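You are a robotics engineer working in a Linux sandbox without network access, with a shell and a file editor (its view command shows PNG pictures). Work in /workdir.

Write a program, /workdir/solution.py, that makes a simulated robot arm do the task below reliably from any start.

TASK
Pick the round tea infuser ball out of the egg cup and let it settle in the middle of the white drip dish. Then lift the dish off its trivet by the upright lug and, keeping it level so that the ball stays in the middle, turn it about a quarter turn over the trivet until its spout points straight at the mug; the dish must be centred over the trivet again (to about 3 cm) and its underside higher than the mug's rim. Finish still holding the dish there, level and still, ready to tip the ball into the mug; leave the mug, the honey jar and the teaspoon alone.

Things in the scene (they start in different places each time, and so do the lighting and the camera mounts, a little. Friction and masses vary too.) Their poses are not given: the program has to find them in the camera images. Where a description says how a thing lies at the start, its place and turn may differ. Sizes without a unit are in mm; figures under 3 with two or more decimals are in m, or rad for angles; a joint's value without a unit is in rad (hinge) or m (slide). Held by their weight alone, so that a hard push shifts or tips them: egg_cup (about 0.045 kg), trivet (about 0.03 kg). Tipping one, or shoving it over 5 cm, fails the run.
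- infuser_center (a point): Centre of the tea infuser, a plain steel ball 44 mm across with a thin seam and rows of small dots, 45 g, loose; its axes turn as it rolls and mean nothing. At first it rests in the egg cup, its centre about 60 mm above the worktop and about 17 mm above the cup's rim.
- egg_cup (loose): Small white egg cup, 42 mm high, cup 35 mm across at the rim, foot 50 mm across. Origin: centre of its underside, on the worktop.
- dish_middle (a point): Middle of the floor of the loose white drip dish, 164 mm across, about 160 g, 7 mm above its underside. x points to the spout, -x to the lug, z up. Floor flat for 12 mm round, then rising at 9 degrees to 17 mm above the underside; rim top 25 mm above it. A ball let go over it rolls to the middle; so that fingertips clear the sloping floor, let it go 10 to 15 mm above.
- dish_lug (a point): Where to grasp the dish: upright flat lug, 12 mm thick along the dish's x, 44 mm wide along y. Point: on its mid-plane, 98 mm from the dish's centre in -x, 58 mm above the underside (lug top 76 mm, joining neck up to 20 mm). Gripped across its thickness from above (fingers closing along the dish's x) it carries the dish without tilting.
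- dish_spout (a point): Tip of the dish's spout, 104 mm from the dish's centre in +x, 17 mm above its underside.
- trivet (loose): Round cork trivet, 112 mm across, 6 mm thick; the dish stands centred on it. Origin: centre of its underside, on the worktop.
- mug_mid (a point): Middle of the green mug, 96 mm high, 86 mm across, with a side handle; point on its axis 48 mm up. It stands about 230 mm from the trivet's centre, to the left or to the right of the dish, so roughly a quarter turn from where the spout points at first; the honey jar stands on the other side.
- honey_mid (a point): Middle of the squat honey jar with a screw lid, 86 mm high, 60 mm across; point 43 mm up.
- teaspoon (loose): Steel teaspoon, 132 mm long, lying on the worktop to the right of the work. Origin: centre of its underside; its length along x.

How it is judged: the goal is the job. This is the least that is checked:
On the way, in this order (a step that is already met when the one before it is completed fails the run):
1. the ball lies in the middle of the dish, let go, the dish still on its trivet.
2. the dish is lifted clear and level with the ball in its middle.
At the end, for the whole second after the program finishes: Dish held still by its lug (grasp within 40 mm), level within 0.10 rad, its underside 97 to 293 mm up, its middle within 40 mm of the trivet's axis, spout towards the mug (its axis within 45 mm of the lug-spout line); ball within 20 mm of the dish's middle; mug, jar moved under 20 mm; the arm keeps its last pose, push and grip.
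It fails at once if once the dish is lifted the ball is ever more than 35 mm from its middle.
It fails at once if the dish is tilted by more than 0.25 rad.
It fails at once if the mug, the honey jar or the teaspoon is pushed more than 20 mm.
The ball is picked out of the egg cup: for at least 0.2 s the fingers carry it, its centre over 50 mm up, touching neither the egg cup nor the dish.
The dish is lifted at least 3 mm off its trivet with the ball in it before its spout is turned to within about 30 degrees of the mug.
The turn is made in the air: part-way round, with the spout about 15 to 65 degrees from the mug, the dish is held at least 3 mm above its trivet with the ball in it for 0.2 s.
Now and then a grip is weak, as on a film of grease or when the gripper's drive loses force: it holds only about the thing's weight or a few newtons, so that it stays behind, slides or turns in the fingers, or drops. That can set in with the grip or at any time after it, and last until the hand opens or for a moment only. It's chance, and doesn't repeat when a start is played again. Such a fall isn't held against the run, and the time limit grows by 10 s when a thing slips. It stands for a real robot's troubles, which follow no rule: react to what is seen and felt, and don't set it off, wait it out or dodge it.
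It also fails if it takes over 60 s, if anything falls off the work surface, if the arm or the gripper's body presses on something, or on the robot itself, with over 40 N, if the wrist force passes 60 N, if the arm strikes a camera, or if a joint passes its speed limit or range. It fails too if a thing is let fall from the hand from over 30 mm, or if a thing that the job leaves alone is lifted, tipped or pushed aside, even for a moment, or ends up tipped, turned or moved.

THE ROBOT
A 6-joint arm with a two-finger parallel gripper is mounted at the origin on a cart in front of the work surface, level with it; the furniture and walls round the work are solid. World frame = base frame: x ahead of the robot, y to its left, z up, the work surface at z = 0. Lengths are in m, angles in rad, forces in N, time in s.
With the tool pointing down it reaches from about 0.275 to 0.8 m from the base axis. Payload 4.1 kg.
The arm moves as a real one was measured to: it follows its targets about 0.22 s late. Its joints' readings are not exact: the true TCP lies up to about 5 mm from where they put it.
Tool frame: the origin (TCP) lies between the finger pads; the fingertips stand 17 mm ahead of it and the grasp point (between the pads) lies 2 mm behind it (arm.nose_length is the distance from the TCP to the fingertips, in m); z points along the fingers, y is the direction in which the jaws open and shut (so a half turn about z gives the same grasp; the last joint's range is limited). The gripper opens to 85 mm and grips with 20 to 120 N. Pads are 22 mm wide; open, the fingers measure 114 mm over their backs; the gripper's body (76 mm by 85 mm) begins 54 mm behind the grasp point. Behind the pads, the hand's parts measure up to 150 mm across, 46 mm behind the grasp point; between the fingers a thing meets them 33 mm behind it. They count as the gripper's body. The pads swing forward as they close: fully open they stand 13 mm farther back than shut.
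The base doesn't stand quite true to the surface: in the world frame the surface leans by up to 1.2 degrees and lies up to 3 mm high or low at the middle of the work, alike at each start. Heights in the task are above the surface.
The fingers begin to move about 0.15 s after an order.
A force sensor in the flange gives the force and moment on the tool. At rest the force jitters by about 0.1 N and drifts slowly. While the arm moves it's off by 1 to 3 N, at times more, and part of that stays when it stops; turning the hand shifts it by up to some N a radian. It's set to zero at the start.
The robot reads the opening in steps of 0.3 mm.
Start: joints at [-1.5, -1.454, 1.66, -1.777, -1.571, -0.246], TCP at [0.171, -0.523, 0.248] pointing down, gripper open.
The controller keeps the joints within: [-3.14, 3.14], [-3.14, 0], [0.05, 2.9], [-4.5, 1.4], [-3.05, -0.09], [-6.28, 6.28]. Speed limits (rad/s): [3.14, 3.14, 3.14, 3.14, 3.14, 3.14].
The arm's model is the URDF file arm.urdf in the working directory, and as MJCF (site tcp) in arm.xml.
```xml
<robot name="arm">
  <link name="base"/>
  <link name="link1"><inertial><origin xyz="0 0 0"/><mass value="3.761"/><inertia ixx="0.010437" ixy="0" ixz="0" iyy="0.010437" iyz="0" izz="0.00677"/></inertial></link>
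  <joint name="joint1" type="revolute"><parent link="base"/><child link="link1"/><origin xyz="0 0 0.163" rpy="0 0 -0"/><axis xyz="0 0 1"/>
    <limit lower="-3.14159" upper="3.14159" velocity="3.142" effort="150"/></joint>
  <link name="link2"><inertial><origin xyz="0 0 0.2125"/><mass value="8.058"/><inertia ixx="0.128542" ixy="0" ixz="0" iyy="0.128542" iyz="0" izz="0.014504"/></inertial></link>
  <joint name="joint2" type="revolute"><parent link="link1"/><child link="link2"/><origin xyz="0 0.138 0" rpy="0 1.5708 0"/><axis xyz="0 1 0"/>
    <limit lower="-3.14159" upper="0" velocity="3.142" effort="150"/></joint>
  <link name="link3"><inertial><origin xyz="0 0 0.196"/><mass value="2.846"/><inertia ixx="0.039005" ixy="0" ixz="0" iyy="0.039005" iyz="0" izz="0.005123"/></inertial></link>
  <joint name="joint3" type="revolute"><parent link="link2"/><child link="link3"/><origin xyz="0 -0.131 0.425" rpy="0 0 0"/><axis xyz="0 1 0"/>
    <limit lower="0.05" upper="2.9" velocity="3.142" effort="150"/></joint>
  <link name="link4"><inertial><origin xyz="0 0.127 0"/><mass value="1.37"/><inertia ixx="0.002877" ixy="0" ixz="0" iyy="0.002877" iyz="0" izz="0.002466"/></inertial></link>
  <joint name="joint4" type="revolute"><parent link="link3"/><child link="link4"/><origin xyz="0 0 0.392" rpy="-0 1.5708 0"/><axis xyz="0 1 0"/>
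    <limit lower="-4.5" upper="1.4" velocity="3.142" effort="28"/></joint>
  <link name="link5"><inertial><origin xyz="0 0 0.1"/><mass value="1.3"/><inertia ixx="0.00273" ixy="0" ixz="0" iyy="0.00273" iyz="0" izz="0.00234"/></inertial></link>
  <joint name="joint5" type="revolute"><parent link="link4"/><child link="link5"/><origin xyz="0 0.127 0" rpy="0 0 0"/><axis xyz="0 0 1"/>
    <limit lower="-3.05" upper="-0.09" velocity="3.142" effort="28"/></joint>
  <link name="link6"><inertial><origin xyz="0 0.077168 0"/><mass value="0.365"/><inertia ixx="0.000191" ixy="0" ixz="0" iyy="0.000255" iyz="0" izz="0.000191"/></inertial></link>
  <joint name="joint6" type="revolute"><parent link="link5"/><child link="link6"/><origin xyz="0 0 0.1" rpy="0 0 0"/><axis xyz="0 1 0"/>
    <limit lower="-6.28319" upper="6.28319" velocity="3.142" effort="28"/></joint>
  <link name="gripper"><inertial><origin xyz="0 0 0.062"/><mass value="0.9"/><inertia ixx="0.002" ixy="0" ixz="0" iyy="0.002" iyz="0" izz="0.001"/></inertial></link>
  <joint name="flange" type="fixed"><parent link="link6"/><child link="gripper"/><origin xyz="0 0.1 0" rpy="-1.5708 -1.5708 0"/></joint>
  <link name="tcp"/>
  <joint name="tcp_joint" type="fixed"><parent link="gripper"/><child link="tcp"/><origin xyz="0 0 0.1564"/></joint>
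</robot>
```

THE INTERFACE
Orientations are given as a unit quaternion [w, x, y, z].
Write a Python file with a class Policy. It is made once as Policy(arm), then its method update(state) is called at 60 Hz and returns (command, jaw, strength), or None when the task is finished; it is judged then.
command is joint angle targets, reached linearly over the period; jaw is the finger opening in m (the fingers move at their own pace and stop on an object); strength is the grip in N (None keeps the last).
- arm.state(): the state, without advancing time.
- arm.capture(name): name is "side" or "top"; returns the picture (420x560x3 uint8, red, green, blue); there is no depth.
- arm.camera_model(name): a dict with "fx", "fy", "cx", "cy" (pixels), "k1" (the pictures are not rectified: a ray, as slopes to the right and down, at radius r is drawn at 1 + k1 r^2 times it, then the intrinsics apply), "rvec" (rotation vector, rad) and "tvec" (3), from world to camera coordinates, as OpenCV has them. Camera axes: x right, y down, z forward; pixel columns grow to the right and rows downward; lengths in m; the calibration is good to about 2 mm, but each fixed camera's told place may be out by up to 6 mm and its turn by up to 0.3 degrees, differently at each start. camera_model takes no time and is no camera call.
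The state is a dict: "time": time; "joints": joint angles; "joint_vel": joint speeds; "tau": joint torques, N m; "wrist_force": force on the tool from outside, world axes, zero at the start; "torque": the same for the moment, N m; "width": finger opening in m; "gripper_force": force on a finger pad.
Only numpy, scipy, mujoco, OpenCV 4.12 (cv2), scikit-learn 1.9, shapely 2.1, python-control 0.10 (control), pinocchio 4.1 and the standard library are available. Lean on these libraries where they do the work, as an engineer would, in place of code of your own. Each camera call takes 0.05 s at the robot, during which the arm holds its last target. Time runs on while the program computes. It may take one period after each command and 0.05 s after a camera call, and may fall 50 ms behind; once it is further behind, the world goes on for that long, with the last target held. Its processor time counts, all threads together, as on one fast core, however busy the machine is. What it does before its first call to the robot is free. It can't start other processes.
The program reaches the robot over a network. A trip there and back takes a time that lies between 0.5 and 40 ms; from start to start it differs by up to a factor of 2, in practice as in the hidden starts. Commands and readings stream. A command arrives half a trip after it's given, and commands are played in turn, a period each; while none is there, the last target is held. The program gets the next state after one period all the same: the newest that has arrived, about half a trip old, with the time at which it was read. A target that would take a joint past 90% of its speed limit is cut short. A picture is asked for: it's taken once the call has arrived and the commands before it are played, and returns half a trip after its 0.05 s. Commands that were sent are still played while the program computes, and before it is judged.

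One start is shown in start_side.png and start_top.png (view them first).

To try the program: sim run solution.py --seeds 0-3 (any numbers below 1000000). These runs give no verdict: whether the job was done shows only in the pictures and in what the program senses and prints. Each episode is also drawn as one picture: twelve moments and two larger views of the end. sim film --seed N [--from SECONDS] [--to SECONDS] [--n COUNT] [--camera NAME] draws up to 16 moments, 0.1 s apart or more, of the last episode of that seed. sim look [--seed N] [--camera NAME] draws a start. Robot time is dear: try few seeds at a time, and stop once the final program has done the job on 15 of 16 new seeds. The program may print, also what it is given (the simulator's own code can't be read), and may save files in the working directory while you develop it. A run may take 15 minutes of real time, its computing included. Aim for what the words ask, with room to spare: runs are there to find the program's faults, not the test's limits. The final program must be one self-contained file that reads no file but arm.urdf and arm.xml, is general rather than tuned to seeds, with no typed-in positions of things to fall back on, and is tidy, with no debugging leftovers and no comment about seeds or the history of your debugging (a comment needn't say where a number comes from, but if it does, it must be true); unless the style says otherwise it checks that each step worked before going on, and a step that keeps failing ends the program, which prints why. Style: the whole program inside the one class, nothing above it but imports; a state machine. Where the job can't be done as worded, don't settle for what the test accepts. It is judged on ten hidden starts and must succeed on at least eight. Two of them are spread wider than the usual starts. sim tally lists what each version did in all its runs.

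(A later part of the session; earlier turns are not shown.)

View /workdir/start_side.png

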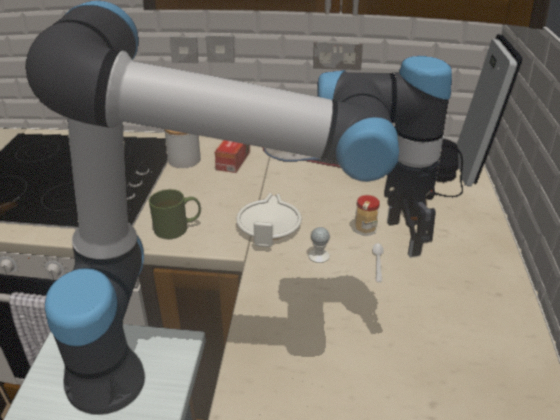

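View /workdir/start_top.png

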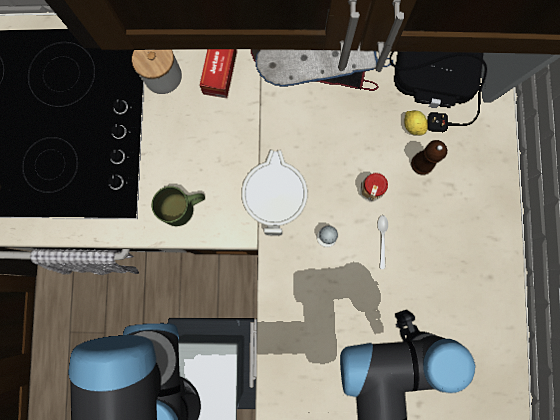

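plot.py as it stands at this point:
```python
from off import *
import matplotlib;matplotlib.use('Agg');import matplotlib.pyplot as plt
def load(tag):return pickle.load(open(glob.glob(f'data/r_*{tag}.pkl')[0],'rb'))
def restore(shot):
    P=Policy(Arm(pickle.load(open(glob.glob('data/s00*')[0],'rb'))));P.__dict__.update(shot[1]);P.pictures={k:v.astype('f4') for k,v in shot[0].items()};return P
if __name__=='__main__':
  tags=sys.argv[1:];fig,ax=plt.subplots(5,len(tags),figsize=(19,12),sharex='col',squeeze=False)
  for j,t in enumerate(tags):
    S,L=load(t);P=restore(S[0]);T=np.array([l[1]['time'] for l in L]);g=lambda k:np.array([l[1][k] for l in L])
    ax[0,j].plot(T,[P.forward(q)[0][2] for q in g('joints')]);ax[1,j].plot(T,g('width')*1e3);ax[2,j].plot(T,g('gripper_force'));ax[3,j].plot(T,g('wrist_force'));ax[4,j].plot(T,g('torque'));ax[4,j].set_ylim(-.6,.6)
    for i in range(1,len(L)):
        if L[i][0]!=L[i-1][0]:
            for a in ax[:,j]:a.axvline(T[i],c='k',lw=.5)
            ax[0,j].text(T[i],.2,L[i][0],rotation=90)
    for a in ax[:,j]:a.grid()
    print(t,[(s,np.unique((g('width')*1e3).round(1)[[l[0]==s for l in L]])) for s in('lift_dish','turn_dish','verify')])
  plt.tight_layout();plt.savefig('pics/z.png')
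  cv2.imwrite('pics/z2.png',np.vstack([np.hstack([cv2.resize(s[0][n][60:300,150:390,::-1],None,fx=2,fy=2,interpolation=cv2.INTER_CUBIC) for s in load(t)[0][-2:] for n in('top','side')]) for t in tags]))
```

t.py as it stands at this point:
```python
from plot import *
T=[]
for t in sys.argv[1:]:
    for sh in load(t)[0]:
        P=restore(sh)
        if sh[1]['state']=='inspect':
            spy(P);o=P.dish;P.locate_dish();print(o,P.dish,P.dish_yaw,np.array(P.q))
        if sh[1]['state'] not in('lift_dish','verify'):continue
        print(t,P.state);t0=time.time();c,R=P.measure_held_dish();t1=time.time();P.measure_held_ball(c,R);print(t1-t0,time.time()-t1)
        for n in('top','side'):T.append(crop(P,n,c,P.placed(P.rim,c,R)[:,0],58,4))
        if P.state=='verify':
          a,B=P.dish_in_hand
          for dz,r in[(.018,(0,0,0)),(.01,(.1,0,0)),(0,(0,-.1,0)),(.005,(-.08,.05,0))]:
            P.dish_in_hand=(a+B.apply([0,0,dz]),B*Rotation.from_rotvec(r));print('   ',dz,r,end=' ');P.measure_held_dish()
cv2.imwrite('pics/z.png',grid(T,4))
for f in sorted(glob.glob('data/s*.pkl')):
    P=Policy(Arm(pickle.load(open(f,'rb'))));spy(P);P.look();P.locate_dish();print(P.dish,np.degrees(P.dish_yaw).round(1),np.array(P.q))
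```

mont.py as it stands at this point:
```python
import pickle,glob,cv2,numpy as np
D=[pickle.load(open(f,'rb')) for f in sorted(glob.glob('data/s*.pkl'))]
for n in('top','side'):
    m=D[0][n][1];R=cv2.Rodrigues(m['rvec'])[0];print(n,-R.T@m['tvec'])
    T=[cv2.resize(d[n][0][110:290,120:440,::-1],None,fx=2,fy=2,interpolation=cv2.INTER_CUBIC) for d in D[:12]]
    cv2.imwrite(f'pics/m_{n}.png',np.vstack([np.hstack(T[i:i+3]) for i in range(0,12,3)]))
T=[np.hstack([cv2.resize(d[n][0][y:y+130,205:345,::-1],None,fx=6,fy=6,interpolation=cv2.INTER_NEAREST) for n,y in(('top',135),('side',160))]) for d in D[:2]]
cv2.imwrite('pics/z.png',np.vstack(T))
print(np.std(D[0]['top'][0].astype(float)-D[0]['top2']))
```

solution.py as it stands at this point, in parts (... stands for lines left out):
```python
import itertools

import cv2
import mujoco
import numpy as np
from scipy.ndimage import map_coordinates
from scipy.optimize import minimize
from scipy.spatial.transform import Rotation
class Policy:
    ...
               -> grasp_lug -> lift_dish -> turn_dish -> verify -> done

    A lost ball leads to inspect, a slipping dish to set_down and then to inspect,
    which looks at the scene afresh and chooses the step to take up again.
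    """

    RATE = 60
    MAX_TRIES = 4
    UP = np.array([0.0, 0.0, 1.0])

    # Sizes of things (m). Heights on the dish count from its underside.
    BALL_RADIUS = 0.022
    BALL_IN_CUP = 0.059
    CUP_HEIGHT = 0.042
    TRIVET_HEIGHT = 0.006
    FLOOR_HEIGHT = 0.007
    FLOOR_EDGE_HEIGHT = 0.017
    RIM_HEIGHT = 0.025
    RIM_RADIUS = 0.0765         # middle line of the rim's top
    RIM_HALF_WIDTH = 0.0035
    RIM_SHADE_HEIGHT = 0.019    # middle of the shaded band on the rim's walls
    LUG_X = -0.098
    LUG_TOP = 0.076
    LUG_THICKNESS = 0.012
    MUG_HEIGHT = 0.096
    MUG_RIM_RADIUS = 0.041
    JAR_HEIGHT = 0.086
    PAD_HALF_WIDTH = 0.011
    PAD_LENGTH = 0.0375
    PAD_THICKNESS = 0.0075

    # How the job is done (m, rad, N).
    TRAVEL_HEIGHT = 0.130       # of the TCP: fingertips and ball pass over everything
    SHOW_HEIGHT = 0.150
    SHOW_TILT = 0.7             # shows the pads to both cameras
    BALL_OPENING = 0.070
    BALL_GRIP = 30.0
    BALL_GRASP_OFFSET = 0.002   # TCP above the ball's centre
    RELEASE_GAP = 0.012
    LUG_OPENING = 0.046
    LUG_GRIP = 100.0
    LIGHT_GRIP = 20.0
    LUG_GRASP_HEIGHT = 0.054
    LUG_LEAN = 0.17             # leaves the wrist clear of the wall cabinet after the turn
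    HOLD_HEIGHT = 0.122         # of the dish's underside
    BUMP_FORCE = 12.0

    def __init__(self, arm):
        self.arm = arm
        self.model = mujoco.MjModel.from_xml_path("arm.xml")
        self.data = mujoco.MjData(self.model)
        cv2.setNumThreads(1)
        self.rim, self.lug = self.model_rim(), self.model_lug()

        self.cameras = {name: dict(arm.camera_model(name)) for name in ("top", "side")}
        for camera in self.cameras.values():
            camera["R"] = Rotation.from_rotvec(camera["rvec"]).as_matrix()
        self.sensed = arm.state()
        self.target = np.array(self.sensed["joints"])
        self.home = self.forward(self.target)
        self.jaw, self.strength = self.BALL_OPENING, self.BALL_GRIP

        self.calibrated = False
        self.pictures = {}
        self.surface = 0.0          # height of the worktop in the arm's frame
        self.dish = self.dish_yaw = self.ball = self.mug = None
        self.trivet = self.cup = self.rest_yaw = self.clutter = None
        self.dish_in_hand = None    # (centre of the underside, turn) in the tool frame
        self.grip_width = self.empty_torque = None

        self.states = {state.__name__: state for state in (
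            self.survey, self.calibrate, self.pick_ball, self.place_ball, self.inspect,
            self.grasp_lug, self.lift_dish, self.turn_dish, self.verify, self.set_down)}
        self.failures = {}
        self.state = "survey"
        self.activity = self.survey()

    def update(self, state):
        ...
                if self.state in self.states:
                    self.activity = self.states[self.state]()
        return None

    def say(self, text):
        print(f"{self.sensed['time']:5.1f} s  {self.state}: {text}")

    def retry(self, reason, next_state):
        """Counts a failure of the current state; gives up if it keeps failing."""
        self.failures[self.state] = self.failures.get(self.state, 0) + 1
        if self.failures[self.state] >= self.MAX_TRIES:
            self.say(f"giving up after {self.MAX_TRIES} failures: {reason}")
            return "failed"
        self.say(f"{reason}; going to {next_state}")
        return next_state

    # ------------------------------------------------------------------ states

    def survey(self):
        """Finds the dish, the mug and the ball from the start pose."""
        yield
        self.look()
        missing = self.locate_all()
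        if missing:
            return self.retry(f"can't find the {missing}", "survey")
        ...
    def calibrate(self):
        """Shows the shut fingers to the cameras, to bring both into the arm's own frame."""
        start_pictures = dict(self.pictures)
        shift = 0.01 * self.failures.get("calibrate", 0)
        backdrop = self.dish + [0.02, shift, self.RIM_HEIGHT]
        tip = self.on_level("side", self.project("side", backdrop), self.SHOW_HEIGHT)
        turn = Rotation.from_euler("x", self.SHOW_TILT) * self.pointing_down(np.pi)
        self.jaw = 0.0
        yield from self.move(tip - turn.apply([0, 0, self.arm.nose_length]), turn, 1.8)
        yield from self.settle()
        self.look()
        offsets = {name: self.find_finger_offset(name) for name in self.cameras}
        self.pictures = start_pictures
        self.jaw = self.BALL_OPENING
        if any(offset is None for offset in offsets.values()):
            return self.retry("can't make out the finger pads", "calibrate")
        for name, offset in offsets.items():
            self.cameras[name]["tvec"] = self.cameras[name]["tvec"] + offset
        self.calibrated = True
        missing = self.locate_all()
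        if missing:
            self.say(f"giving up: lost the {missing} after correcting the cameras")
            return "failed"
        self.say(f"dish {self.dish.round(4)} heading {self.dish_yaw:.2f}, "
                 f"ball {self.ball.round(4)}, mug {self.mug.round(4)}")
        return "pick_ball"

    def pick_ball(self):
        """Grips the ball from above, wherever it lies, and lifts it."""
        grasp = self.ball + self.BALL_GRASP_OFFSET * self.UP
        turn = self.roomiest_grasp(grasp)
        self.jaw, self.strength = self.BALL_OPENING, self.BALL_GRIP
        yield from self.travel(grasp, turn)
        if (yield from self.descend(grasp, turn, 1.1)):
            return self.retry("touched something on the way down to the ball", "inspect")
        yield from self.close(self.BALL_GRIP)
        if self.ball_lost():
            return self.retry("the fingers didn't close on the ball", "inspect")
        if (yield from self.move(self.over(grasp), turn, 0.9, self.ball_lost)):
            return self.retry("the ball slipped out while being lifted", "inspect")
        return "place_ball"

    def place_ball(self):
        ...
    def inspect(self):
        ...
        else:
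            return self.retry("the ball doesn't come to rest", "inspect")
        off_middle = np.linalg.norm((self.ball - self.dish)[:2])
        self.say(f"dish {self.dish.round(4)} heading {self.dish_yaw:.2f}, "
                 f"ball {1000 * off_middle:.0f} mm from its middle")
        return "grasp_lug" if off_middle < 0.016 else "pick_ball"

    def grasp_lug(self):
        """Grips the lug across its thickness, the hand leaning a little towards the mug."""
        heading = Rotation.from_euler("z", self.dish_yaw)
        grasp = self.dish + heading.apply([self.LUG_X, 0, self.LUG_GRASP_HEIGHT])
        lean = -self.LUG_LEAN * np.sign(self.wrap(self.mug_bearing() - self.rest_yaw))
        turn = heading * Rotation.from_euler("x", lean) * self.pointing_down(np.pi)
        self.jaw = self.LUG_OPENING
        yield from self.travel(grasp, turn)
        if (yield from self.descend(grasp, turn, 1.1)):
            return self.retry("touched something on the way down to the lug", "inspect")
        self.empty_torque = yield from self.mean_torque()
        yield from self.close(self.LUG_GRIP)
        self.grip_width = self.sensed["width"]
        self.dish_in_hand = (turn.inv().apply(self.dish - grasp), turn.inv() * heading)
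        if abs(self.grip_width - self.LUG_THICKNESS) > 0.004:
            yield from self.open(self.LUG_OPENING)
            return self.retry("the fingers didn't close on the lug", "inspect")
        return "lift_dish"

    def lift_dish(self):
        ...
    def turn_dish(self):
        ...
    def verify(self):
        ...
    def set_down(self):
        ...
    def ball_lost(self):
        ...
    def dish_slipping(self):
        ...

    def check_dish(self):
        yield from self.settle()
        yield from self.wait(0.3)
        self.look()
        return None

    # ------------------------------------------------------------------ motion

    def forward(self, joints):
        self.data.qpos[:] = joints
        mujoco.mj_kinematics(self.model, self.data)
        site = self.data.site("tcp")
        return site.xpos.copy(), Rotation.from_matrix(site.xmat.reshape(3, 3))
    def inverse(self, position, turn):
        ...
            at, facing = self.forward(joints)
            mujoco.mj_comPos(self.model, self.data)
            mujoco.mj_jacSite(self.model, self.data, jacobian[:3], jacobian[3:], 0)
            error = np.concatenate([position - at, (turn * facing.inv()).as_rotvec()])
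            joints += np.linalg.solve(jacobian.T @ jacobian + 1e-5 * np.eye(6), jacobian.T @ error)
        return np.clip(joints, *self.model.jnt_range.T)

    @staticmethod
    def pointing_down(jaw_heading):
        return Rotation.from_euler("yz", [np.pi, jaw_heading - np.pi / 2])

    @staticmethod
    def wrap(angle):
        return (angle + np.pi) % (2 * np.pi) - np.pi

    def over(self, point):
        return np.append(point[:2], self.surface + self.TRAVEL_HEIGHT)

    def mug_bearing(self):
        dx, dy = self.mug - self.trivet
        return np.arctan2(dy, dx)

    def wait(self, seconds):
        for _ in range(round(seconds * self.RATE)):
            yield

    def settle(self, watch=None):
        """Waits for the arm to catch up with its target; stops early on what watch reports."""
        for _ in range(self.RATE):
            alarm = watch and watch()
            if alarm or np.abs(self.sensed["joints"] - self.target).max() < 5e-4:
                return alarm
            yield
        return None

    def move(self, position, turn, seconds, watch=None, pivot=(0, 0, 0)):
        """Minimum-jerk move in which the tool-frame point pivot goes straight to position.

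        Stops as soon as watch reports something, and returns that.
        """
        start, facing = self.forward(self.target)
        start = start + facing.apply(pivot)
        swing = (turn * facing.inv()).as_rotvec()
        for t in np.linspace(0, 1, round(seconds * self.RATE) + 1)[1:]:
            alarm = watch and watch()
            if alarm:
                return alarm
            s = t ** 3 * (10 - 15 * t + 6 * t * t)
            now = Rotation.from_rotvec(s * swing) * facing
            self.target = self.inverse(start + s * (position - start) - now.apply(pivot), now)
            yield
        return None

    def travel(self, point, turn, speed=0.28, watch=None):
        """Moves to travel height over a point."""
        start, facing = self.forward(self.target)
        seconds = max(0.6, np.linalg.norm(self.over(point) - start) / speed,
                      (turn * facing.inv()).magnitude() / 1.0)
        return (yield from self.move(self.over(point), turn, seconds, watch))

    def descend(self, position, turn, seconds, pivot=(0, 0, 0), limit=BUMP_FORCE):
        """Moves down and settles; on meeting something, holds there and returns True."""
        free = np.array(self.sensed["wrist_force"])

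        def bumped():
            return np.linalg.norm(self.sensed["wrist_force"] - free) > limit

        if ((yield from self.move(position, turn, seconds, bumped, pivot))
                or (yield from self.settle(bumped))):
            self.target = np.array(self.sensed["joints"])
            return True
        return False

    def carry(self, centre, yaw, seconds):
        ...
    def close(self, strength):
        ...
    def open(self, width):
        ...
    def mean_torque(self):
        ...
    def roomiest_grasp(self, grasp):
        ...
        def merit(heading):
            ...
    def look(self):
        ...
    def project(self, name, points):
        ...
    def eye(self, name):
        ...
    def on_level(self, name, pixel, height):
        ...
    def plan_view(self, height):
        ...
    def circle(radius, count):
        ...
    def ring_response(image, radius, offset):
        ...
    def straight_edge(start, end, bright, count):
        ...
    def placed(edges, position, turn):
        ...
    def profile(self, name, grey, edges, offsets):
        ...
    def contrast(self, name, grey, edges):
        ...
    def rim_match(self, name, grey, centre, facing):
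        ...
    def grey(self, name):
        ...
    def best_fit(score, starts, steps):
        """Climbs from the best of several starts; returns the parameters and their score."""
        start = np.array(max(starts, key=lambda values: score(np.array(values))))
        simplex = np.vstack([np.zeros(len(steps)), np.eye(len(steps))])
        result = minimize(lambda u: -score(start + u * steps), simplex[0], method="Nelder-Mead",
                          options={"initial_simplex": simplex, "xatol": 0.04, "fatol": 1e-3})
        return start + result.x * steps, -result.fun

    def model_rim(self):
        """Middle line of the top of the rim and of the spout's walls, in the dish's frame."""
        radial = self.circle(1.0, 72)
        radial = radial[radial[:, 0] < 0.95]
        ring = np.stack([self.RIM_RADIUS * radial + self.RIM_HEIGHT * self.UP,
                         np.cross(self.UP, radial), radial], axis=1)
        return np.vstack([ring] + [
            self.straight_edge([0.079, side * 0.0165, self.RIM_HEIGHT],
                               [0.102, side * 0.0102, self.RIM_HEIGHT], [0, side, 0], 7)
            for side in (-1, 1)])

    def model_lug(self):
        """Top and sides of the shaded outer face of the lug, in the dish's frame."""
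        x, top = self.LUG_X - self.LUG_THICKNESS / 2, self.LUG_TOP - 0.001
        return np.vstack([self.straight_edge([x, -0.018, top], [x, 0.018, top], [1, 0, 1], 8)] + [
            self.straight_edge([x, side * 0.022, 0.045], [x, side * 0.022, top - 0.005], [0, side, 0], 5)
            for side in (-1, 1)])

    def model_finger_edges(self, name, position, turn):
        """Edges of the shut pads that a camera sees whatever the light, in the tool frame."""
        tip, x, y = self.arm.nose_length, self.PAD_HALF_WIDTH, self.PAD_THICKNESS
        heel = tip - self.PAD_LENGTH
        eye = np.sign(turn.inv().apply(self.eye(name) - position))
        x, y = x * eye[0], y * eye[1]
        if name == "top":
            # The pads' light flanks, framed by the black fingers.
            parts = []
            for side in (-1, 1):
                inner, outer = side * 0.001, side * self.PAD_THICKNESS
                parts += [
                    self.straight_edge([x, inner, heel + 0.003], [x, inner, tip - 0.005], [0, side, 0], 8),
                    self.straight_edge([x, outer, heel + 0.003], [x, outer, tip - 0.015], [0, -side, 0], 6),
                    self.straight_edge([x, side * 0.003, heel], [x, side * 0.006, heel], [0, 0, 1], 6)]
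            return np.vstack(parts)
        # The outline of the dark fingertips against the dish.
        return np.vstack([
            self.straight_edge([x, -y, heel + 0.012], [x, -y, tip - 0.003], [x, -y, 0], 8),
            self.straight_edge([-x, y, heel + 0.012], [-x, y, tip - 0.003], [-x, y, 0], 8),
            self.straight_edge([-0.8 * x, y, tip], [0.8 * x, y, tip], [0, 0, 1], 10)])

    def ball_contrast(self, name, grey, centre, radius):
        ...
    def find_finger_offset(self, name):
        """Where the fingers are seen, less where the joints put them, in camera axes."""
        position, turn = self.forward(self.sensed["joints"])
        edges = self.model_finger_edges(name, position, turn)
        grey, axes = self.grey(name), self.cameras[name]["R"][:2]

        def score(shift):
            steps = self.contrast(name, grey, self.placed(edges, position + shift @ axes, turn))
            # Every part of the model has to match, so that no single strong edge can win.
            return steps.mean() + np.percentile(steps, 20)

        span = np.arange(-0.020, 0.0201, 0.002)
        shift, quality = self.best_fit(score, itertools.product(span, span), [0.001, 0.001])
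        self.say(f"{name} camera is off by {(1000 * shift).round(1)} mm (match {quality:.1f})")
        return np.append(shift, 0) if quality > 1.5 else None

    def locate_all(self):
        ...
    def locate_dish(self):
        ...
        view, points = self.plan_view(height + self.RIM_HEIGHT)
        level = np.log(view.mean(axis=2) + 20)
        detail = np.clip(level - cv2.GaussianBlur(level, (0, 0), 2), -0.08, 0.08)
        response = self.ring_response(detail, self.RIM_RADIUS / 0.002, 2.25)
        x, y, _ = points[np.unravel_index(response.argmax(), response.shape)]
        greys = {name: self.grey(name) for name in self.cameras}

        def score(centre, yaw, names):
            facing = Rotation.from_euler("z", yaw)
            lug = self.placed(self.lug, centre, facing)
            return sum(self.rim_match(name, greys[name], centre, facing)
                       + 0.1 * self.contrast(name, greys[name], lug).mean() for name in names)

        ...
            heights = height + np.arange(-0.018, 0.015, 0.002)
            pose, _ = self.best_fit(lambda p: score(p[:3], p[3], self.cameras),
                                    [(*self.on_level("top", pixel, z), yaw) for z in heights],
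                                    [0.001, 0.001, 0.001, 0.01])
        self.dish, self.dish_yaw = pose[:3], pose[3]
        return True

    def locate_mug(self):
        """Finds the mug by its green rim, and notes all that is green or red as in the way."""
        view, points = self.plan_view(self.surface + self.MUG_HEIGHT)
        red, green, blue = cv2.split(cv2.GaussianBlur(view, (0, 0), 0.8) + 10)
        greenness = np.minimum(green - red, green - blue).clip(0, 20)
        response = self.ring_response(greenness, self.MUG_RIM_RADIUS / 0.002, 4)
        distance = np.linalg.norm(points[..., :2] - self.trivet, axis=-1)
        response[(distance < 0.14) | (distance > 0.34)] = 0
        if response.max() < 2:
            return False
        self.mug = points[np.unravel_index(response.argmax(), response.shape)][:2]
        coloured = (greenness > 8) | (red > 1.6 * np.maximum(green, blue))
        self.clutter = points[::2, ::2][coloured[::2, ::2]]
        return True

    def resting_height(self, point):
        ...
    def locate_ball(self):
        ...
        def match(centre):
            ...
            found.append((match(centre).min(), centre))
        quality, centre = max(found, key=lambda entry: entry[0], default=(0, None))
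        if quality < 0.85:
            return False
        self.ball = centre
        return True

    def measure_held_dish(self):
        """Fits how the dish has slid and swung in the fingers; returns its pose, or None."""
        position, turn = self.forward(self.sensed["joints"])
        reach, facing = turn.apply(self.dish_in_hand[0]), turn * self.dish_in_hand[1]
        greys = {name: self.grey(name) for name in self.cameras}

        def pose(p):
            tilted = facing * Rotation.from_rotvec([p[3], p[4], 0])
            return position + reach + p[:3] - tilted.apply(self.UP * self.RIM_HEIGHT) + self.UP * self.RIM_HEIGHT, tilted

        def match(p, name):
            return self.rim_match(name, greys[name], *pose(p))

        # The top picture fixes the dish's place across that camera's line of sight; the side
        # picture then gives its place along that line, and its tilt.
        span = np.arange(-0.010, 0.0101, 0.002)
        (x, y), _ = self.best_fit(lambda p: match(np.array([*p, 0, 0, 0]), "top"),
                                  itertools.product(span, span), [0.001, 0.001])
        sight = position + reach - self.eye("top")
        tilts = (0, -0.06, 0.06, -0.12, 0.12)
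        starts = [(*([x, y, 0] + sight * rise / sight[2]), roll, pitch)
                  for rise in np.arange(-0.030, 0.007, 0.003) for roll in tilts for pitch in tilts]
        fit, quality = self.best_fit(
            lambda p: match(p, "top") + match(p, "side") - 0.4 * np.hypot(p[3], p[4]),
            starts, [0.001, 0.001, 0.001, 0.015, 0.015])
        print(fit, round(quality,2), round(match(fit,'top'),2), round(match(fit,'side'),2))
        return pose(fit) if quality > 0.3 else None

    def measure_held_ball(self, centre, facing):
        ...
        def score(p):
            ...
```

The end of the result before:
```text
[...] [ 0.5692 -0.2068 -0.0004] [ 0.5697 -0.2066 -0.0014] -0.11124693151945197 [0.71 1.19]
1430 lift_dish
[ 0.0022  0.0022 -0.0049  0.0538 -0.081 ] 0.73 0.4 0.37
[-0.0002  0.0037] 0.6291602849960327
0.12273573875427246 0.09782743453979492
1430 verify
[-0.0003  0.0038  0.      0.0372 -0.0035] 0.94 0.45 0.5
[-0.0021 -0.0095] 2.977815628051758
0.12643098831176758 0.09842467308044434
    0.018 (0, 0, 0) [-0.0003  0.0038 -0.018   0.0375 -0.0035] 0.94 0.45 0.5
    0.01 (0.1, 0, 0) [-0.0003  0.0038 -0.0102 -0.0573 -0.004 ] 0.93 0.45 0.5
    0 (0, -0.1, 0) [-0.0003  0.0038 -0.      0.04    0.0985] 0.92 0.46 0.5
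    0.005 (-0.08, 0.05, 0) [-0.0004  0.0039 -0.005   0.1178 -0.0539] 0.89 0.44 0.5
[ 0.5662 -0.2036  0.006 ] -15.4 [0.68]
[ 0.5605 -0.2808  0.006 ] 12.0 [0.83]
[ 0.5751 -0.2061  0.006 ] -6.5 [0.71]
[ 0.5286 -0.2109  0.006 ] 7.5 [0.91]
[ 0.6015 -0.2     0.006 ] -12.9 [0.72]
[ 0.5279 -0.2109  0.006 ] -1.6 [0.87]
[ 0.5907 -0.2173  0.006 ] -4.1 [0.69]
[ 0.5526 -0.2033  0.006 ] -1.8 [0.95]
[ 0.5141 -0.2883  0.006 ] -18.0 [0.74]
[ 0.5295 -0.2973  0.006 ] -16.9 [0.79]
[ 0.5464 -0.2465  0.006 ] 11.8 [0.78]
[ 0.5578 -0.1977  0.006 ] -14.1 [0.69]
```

```bash
cd /workdir; cat > t4.py <<'E'
from plot import *
Ps=[restore([s for s in load(t)[0] if s[1]['state']=='inspect'][0]) for t in sys.argv[1:]]
for f in sorted(glob.glob('data/s*.pkl')):
    P=Policy(Arm(pickle.load(open(f,'rb'))));P.look();P.locate_dish();Ps.append(P)
fig,ax=plt.subplots(3,5,figsize=(20,11))
for P,a in zip(Ps,ax.flat):
    g=P.grey('top');ys=np.arange(-1,1,.01);R=lambda y:Rotation.from_euler('z',y)
    top=P.straight_edge([-.098,-.018,.076],[-.098,.018,.076],[1,0,0],8)
    sp=P.rim[-14:];e=np.vstack([sp,sp]);e[:14,0]+=.003*sp[:,2];e[:14,2]*=-1;e[14:,0]-=.003*sp[:,2]
    v=np.array([P.rim_match('top',g,P.dish,R(y)) for y in ys]);a.plot(ys,(v-np.median(v))*5)
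    a.plot(ys,[P.contrast('top',g,P.placed(P.lug,P.dish,R(y))).mean()*.5 for y in ys])
    a.plot(ys,[P.contrast('top',g,P.placed(e,P.dish,R(y))).mean()*.5 for y in ys]);a.grid()
plt.tight_layout();plt.savefig('pics/z.png',dpi=80)
E
python t4.py 1427 1428 1430
```

View /workdir/pics/z.png

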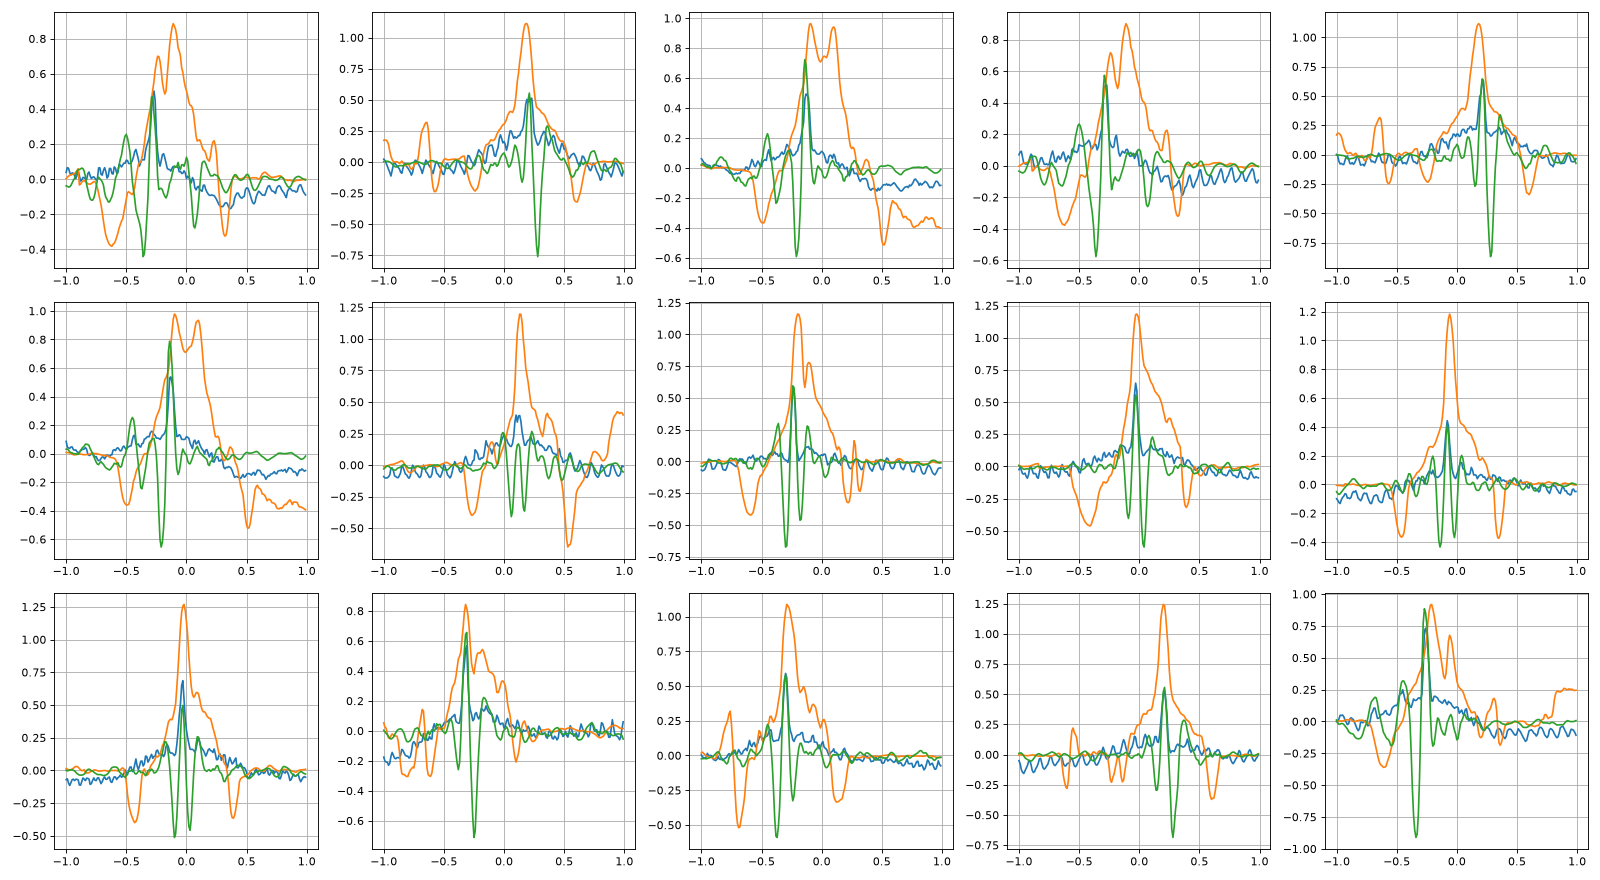

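```bash
cd /workdir; python - <<'E'
s=open('solution.py').read()
def between(a,b,new):
    global s
    i=s.index(a);j=s.index(b,i) if b else len(s);s=s[:i]+new+s[j:]
def rep(a,b):
    global s
    assert s.count(a)==1,(a,s.count(a));s=s.replace(a,b)
rep("MAX_TRIES = 4","MAX_TRIES = 3")
rep("BALL_GRASP_OFFSET = 0.002","BALL_GRASP_OFFSET = 0.003")
rep("    LIGHT_GRIP = 20.0\n","")
rep("    JAR_HEIGHT = 0.086\n","")
rep("    BUMP_FORCE = 12.0\n",'''    BUMP_FORCE = 12.0
    REACH = (0.28, 0.78)

    # What the checks accept (m, rad, N m).
    MAX_SLIDE = 0.008
    MAX_TILT = 0.08
    MAX_BALL_OFFSET = 0.018
    MIN_DISH_MOMENT = 0.06
''')
rep("self.rim, self.lug = self.model_rim(), self.model_lug()","self.rim, self.spout, self.lug = self.model_dish()")
between("    def retry(","    # ------------------------------------------------------------------ states",'''    def retry(self, reason, next_state):
        """Counts a failure of the current state; gives up if the same one keeps coming."""
        self.failures[self.state, reason] += 1
        if self.failures[self.state, reason] >= self.MAX_TRIES:
            return self.give_up(f"{reason} ({self.MAX_TRIES} times)")
        self.say(f"{reason}; going to {next_state}")
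        return next_state

    def give_up(self, reason):
        self.say(f"giving up: {reason}")
        return "failed"

''')
rep("self.failures = {}","self.failures = collections.Counter()")
rep("import itertools\n","import collections\nimport itertools\n")
rep('''shift = 0.01 * self.failures.get("calibrate", 0)''','''shift = 0.02 * sum(self.failures.values())    # a new place for each try''')
between('''            self.say(f"giving up: lost''','''    def grasp_lug''','''            return self.give_up(f"lost the {missing} after correcting the cameras")
        self.say(f"dish at {self.in_mm(self.dish)}, heading {self.dish_yaw:.2f} rad; "
                 f"ball at {self.in_mm(self.ball)}; mug at {self.in_mm(self.mug)}")
        return "pick_ball"

    def pick_ball(self):
        """Grips the ball from above, wherever it lies, and lifts it."""
        if not self.REACH[0] < np.linalg.norm(self.ball[:2]) < self.REACH[1]:
            return self.give_up("the ball is out of reach")
        grasp = self.ball + self.BALL_GRASP_OFFSET * self.UP
        turn = self.roomiest_grasp(grasp)
        self.jaw, self.strength = self.BALL_OPENING, self.BALL_GRIP
        yield from self.travel(grasp, turn)
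        trouble = yield from self.descend(grasp, turn)
        if not trouble:
            trouble = yield from self.grip(2 * self.BALL_RADIUS, self.BALL_GRIP)
        if not trouble:
            trouble = yield from self.move(self.over(grasp), turn, 0.9, self.ball_lost)
        if trouble:
            yield from self.open(self.BALL_OPENING)
            return self.retry(trouble, "inspect")
        return "place_ball"

    def place_ball(self):
        """Carries the ball to the middle of the dish and lets it go just above the floor."""
        release = self.dish + self.UP * (self.FLOOR_HEIGHT + self.RELEASE_GAP
                                         + self.BALL_RADIUS + self.BALL_GRASP_OFFSET)
        turn = self.roomiest_grasp(release)
        trouble = yield from self.travel(release, turn, 0.13, self.ball_lost)
        if not trouble:
            trouble = yield from self.descend(release, turn, self.ball_lost)
        yield from self.open(self.BALL_OPENING)
        return self.retry(trouble, "inspect") if trouble else "inspect"

    def inspect(self):
        """Clears the view, finds the dish and the ball at rest, and chooses the next step."""
        position, turn = self.forward(self.target)
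        if position[2] < self.over(position)[2] - 0.002:
            yield from self.move(self.over(position), turn, 0.8)
        if np.linalg.norm(position - self.home[0]) > 0.01:
            swing = (self.home[1] * turn.inv()).magnitude()
            yield from self.move(*self.home, max(1.6, swing / self.TURN_SPEED))
        yield from self.wait(0.3)
        self.look()
        if not self.locate_dish():
            return self.retry("can't find the dish", "inspect")
        before = None
        for _ in range(12):
            seen = self.ball if self.locate_ball() else None
            if seen is not None and before is not None and np.linalg.norm(seen - before) < 0.002:
                break
            before = seen
            yield from self.wait(0.25)
            self.look()
        else:
            return self.retry("can't find the ball at rest", "inspect")
        off_middle = np.linalg.norm((self.ball - self.dish)[:2])
        self.say(f"dish at {self.in_mm(self.dish)}, heading {self.dish_yaw:.2f} rad; "
                 f"ball {self.in_mm(off_middle)} from its middle")
        if off_middle > self.MAX_BALL_OFFSET:
            return self.retry("the ball isn't in the middle of the dish", "pick_ball")
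        return "grasp_lug"

''')
between('''        if (yield from self.descend(grasp, turn, 1.1)):
            return self.retry("touched something on the way down to the lug"''','''    # ------------------------------------------------------------------ motion''','''        trouble = yield from self.descend(grasp, turn)
        if not trouble:
            self.empty_torque = yield from self.mean_torque()
            trouble = yield from self.grip(self.LUG_THICKNESS, self.LUG_GRIP)
        if trouble:
            yield from self.open(self.LUG_OPENING)
            return self.retry(trouble, "inspect")
        self.grip_width = self.sensed["width"]
        self.dish_in_hand = (turn.inv().apply(self.dish - grasp), turn.inv() * heading)
        return "lift_dish"

    def lift_dish(self):
        """Lifts the dish just off the trivet, checks that it came along, and lifts it fully."""
        trouble = yield from self.carry(self.dish + 0.018 * self.UP, self.dish_yaw, 0.8)
        if not trouble:
            trouble = yield from self.check_lift()
        if not trouble:
            top = np.append(self.dish[:2], self.surface + self.HOLD_HEIGHT)
            trouble = yield from self.carry(top, self.dish_yaw, 1.5)
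        return self.retry(trouble, "set_down") if trouble else "turn_dish"

    def turn_dish(self):
        """Turns the dish about the trivet's axis, so that the ball feels no side force."""
        centre = np.append(self.trivet, self.surface + self.HOLD_HEIGHT)
        trouble = yield from self.carry(centre, self.mug_bearing(), 3.0)
        return self.retry(trouble, "set_down") if trouble else "verify"

    def verify(self):
        """Checks in both pictures that the dish is held as it should be, the ball in its middle."""
        trouble = yield from self.settle(self.dish_slipping)
        if not trouble:
            self.look()
            trouble = self.final_pose_fault()
        if not trouble:
            trouble = yield from self.wait(0.1, self.dish_slipping)
        return self.retry(trouble, "set_down") if trouble else "done"

    def set_down(self):
        """Lowers a dish that is still between the fingers until it stands, and lets it go."""
        centre, facing = self.held_pose(self.target)
        yaw = self.landing_yaw(facing.as_euler("xyz")[2])
        turn, pivot = self.hand_turn(yaw), self.dish_in_hand[0]
        swing = (turn * self.forward(self.target)[1].inv()).magnitude()
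        landing = np.append(centre[:2], self.surface + self.TRIVET_HEIGHT)
        # The dish may hang lower than it was gripped, so the last stretch is taken slowly.
        hover = np.append(centre[:2], min(centre[2], landing[2] + 0.04))
        if swing > 0.02:
            yield from self.move(centre, turn, 0.5 + swing, self.dish_gone, pivot)
        if hover[2] < centre[2]:
            yield from self.move(hover, turn, 0.8, self.dish_gone, pivot)
        touched = self.bump_watch(6.0, self.dish_gone)
        seconds = max(hover[2] - landing[2], 0) / 0.02
        stopped = yield from self.move(landing, turn, seconds, touched, pivot, steady=True)
        if stopped or (yield from self.settle(touched)):
            self.halt()
        yield from self.open(self.LUG_OPENING)
        return "inspect"

    # ------------------------------------------------------------------ checks
    # Each gives a description of what is wrong, or None.

    def ball_lost(self):
        return "the ball slipped out of the fingers" if self.sensed["width"] < 0.030 else None

    def dish_gone(self):
        return "the lug slipped out of the fingers" if self.sensed["width"] < 0.005 else None

    def grip_weak(self):
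        return "the grip is weak" if self.sensed["gripper_force"] < 0.4 * self.strength else None

    def dish_slipping(self):
        if abs(self.sensed["width"] - self.grip_width) > 0.002:
            return "the lug has moved in the fingers"
        return self.grip_weak()

    def bump_watch(self, limit, watch=None):
        """Makes a check for a change in the wrist force from now on, joined to another check."""
        free = np.array(self.sensed["wrist_force"])

        def check():
            if np.linalg.norm(self.sensed["wrist_force"] - free) > limit:
                return "the hand touched something"
            return watch and watch()

        return check

    def check_lift(self):
        """Feels for the dish's moment on the wrist, and looks whether it has slid."""
        trouble = yield from self.settle(self.dish_slipping)
        if trouble:
            return trouble
        centre, facing = self.held_pose(self.sensed["joints"])
        moment = ((yield from self.mean_torque()) - self.empty_torque) @ facing.apply([0, 1, 0])
        self.look()
        seen, _, _ = self.measure_held_dish(centre, facing, may_tilt=False)
        self.say(f"dish's moment {moment:.2f} N m, slide {self.in_mm(centre[2] - seen[2])}")
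        if moment < self.MIN_DISH_MOMENT or centre[2] - seen[2] > self.MAX_SLIDE:
            return "the dish didn't come up with the hand"
        return None

    def final_pose_fault(self):
        expected, facing = self.held_pose(self.sensed["joints"])
        centre, facing, match = self.measure_held_dish(expected, facing, may_tilt=True)
        if match < 0.4:
            return "can't see the dish in the hand"
        tilt = np.arccos(min(facing.apply(self.UP)[2], 1.0))
        slide = expected[2] - centre[2]
        ball_offset = self.measure_held_ball(centre, facing)
        self.say(f"dish {self.in_mm(centre[2] - self.surface)} up, slide {self.in_mm(slide)}, "
                 f"{self.in_mm(np.linalg.norm(centre[:2] - self.trivet))} off the trivet's axis, "
                 f"tilt {tilt:.3f} rad; ball {self.in_mm(ball_offset)} from its middle")
        if slide > self.MAX_SLIDE or tilt > self.MAX_TILT:
            return "the dish has slid or tilted in the fingers"
        if ball_offset > self.MAX_BALL_OFFSET:
            return "the ball has left the middle of the dish"
        return None

''')
rep('''    def retry(''','''    @staticmethod
    def in_mm(length):
        return f"{np.round(1000 * length).tolist()} mm".replace(".0", "")

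    def retry(''')
rep("    BUMP_FORCE = 12.0\n","    TURN_SPEED = 0.9            # mean, of the hand when it holds no dish (rad/s)\n    BUMP_FORCE = 12.0\n")
between("    def wait(self","    def settle",'''    def held_pose(self, joints):
        """Where the dish is at some joint angles, if it hasn't moved in the fingers."""
        position, turn = self.forward(joints)
        return position + turn.apply(self.dish_in_hand[0]), turn * self.dish_in_hand[1]

    def hand_turn(self, yaw):
        """The hand's turn that holds the dish level at a heading."""
        return Rotation.from_euler("z", yaw) * self.dish_in_hand[1].inv()

    def landing_yaw(self, yaw):
        """The nearest heading on the way back to the first that keeps the lug off the egg cup."""
        for landing in yaw + np.linspace(0, self.wrap(self.rest_yaw - yaw), 20):
            lug = self.trivet + self.LUG_X * np.array([np.cos(landing), np.sin(landing)])
            if np.linalg.norm(lug - self.cup) > 0.075:
                break
        return landing

    def halt(self):
        self.target = np.array(self.sensed["joints"])

    def wait(self, seconds, watch=None):
        for _ in range(round(seconds * self.RATE)):
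            yield
            alarm = watch and watch()
            if alarm:
                return alarm
        return None

''')
rep('''pivot=(0, 0, 0)):
        """Minimum-jerk move in which the tool-frame point pivot goes straight to position.

        Stops as soon as watch reports something, and returns that.''','''pivot=(0, 0, 0), steady=False):
        """Takes the tool-frame point pivot straight to position, with least jerk or at a steady speed.

        Stops as soon as watch reports something, and returns that.''')
rep("s = t ** 3 *","s = t if steady else t ** 3 *")
rep("magnitude() / 1.0)","magnitude() / self.TURN_SPEED)")
between("    def descend(","    def open(",'''    def descend(self, position, turn, watch=None):
        """Moves down and settles; halts on meeting something, and returns what went wrong."""
        watch = self.bump_watch(self.BUMP_FORCE, watch)
        trouble = (yield from self.move(position, turn, 1.2, watch)) or (yield from self.settle(watch))
        if trouble:
            self.halt()
        return trouble

    def carry(self, centre, yaw, seconds):
        """Moves the held dish, level, to a place and heading; returns what went wrong."""
        return (yield from self.move(centre, self.hand_turn(yaw), seconds,
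                                     self.dish_slipping, self.dish_in_hand[0]))

    def grip(self, thickness, strength):
        """Shuts the fingers on a thing and waits until they stop; returns what went wrong."""
        self.jaw, self.strength = 0.0, strength
        yield from self.wait(0.35)
        for _ in range(10):
            width = self.sensed["width"]
            yield from self.wait(0.15)
            if abs(self.sensed["width"] - width) < 0.0005:
                break
        if abs(self.sensed["width"] - thickness) > 0.005:
            return "the fingers stopped at the wrong opening"
        return self.grip_weak()

''')
between("    def model_rim(","    def model_finger_edges",'''    def model_dish(self):
        """In the dish's frame: the rim's middle line, the spout's edges and the lug's edges."""
        radial = self.circle(1.0, 72)
        radial = radial[radial[:, 0] < 0.95]
        ring = np.stack([self.RIM_RADIUS * radial + self.RIM_HEIGHT * self.UP,
                         np.cross(self.UP, radial), radial], axis=1)

        def spout_walls(outwards):
            return np.vstack([
                self.straight_edge([0.079, side * (0.0165 + outwards), self.RIM_HEIGHT],
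                                   [0.102, side * (0.0102 + outwards), self.RIM_HEIGHT],
                                   [0, -side if outwards > 0 else side, 0], 7) for side in (-1, 1)])

        x, top = self.LUG_X - self.LUG_THICKNESS / 2, self.LUG_TOP - 0.001
        lug = [self.straight_edge([x, -0.018, top], [x, 0.018, top], [1, 0, 1], 8)]
        lug += [self.straight_edge([x, side * 0.022, 0.045], [x, side * 0.022, top - 0.005], [0, side, 0], 5)
                for side in (-1, 1)]
        return (np.vstack([ring, spout_walls(0)]),
                np.vstack([spout_walls(-0.003), spout_walls(0.003)]), np.vstack(lug))

''')
between("        def score(centre, yaw, names)","    def locate_mug",'''        def match(name, centre, yaw):
            # The heading shows best in the spout from above, and in the lug from the side.
            facing = Rotation.from_euler("z", yaw)
            marks = self.placed(self.spout if name == "top" else self.lug, centre, facing)
            return (self.rim_match(name, greys[name], centre, facing)
                    + 0.1 * self.contrast(name, greys[name], marks).mean())

        def from_above(p):
            return match("top", np.append(p[:2], height), p[2])

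        (x, y), _ = self.best_fit(lambda p: from_above([*p, 0.0]), [(x, y)], [0.001, 0.001])
        (x, y, yaw), quality = self.best_fit(
            from_above, [(x, y, yaw) for yaw in np.arange(-np.pi, np.pi, 0.015)], [0.001, 0.001, 0.01])
        if quality < 0.3:
            return False
        pose = np.array([x, y, height, yaw])
        if self.calibrated:
            pixel = self.project("top", pose[:3])
            starts = [(*self.on_level("top", pixel, height + rise), yaw)
                      for rise in np.arange(-0.018, 0.015, 0.002)]
            pose, _ = self.best_fit(lambda p: sum(match(name, p[:3], p[3]) for name in self.cameras),
                                    starts, [0.001, 0.001, 0.001, 0.01])
        self.dish, self.dish_yaw = pose[:3], pose[3]
        return True

''')
between("    def measure_held_dish",None,'''    def measure_held_dish(self, centre, facing, may_tilt):
        """Fits the held dish about its expected pose; returns centre, turn and how well it matches."""
        greys = {name: self.grey(name) for name in self.cameras}
        rim = self.RIM_HEIGHT * self.UP

        def pose(p):
            tilted = facing * Rotation.from_rotvec([p[3], p[4], 0]) if len(p) > 3 else facing
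            return centre + p[:3] + rim - tilted.apply(rim), tilted

        def match(p, names):
            return sum(self.rim_match(name, greys[name], *pose(p)) for name in names)

        # The top picture fixes the dish's place across that camera's line of sight; the side
        # picture adds its place along that line, and its tilt.
        span = np.arange(-0.010, 0.0101, 0.002)
        shift, _ = self.best_fit(lambda p: match(np.append(p, 0), ["top"]),
                                 itertools.product(span, span), [0.001, 0.001])
        sight = centre - self.eye("top")
        tilts = list(itertools.product((0, -0.06, 0.06, -0.12, 0.12), repeat=2)) if may_tilt else [()]
        starts = [(*(np.append(shift, 0) + sight * rise / sight[2]), *tilt)
                  for rise in np.arange(-0.030, 0.007, 0.003) for tilt in tilts]
        # Of poses that match alike, the more level one is the likelier.
        fit, quality = self.best_fit(lambda p: match(p, self.cameras) - 0.4 * np.linalg.norm(p[3:]),
                                     starts, [0.001, 0.001, 0.001, 0.015, 0.015][:len(starts[0])])
        return *pose(fit), quality

    def measure_held_ball(self, centre, facing):
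        """Distance of the ball from the middle of the held dish; infinite if it isn't seen near it."""
        greys = {name: self.grey(name) for name in self.cameras}

        def score(p):
            ball = centre + facing.apply([*p, self.FLOOR_HEIGHT + self.BALL_RADIUS])
            outlines = (self.ball_contrast(name, greys[name], ball, self.BALL_RADIUS) for name in self.cameras)
            return sum(max(0, np.percentile(outline, 30)) for outline in outlines)

        span = np.arange(-0.024, 0.025, 0.004)
        offset, quality = self.best_fit(score, itertools.product(span, span), [0.001, 0.001])
        return np.linalg.norm(offset) if quality > 0.5 else np.inf
''')
rep('''        self.say(f"{name} camera is off by {(1000 * shift).round(1)} mm (match {quality:.1f})")\n''','')
open('solution.py','w').write(s)
E
cat > t.py <<'E'
from plot import *
for t in sys.argv[1:]:
    for sh in load(t)[0]:
        P=restore(sh);spy(P);P.rim,P.spout,P.lug=P.model_dish()
        if P.state=='inspect':
            P.locate_dish();P.locate_ball();print(t,P.dish,P.dish_yaw,P.ball,np.array(P.q))
        if P.state=='lift_dish':
            c,R=P.held_pose(P.sensed['joints'])
            for dz in(0,.012):
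                a=P.measure_held_dish(c+[0,0,dz],R,False);print('  lift',a[0]-c,a[2])
        if P.state=='verify':print(P.final_pose_fault(),np.array(P.q))
for f in sorted(glob.glob('data/s*.pkl')):
    P=Policy(Arm(pickle.load(open(f,'rb'))));spy(P);P.look();P.locate_dish();print(P.dish,np.degrees(P.dish_yaw).round(1),np.array(P.q))
E
python t.py 1427 1428 1430
```

```text
1427 [ 0.5614 -0.2039  0.0001] -0.27898745322890217 [ 0.5604 -0.2031  0.0291] [0.48 0.64 1.11 3.66 1.96 1.46 1.73]
1427 [ 0.5614 -0.2039 -0.0001] -0.27788586909009855 [ 0.5605 -0.203   0.0289] [0.48 0.64 1.12 3.65 1.95 1.48 1.78]
  lift [ 0.0018  0.0021 -0.0022] 0.5277534127235413
  lift [ 0.0018  0.0021 -0.0021] 0.5277513265609741
 24.0 s  verify: dish 121 mm up, slide 1 mm, 3 mm off the trivet's axis, tilt 0.016 rad; ball 12 mm from its middle
None [0.46 1.06 2.44]
1428 [ 0.5641 -0.2872 -0.0029] 0.21768209709427236 [ 0.5624 -0.2857  0.0261] [0.55 0.72 1.28 3.69 1.88 1.75 1.71]
1428 [ 0.5642 -0.2871 -0.0029] 0.21339969046437063 [ 0.5624 -0.2857  0.0261] [0.55 0.72 1.27 3.7  1.88 1.69 1.36]
  lift [ 0.0019 -0.0001  0.0001] 0.775222659111023
  lift [ 0.002  -0.0001  0.0001] 0.7752584218978882
 23.6 s  verify: dish 121 mm up, slide 1 mm, 4 mm off the trivet's axis, tilt 0.003 rad; ball 10 mm from its middle
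None [0.4  1.02 3.67]
1430 [ 0.5695 -0.2063 -0.0002] -0.13720028642795276 [ 0.5709 -0.2059  0.0288] [0.44 0.68 1.15 3.6  1.52 1.78 1.77]
1430 [ 0.5696 -0.2065 -0.0001] -0.13736701656588665 [ 0.5709 -0.2059  0.0289] [0.44 0.68 1.16 3.61 1.44 1.77 1.78]
  lift [ 0.0023  0.0025 -0.0003] 0.579639196395874
  lift [ 0.0023  0.0026 -0.0003] 0.579660177230835
 23.5 s  verify: dish 122 mm up, slide -0 mm, 4 mm off the trivet's axis, tilt 0.037 rad; ball 10 mm from its middle
None [0.39 0.94 2.98]
[ 0.5661 -0.2034  0.006 ] -16.3 [0.5  0.68]
[ 0.5604 -0.2812  0.006 ] 12.6 [0.57 0.77]
[ 0.5751 -0.2057  0.006 ] -8.1 [0.46 0.71]
[ 0.5287 -0.2107  0.006 ] 6.7 [0.69 0.71]
[ 0.6012 -0.1995  0.006 ] -13.7 [0.43 0.66]
[ 0.5278 -0.2109  0.006 ] -1.7 [0.61 0.74]
[ 0.5907 -0.2171  0.006 ] -4.6 [0.38 0.56]
[ 0.5527 -0.203   0.006 ] -2.1 [0.63 0.81]
[ 0.5139 -0.2886  0.006 ] -17.8 [0.47 0.71]
[ 0.5296 -0.2969  0.006 ] -17.4 [0.48 0.7 ]
[ 0.5464 -0.2466  0.006 ] 12.0 [0.43 0.64]
[ 0.5579 -0.197   0.006 ] -15.6 [0.43 0.76]
```

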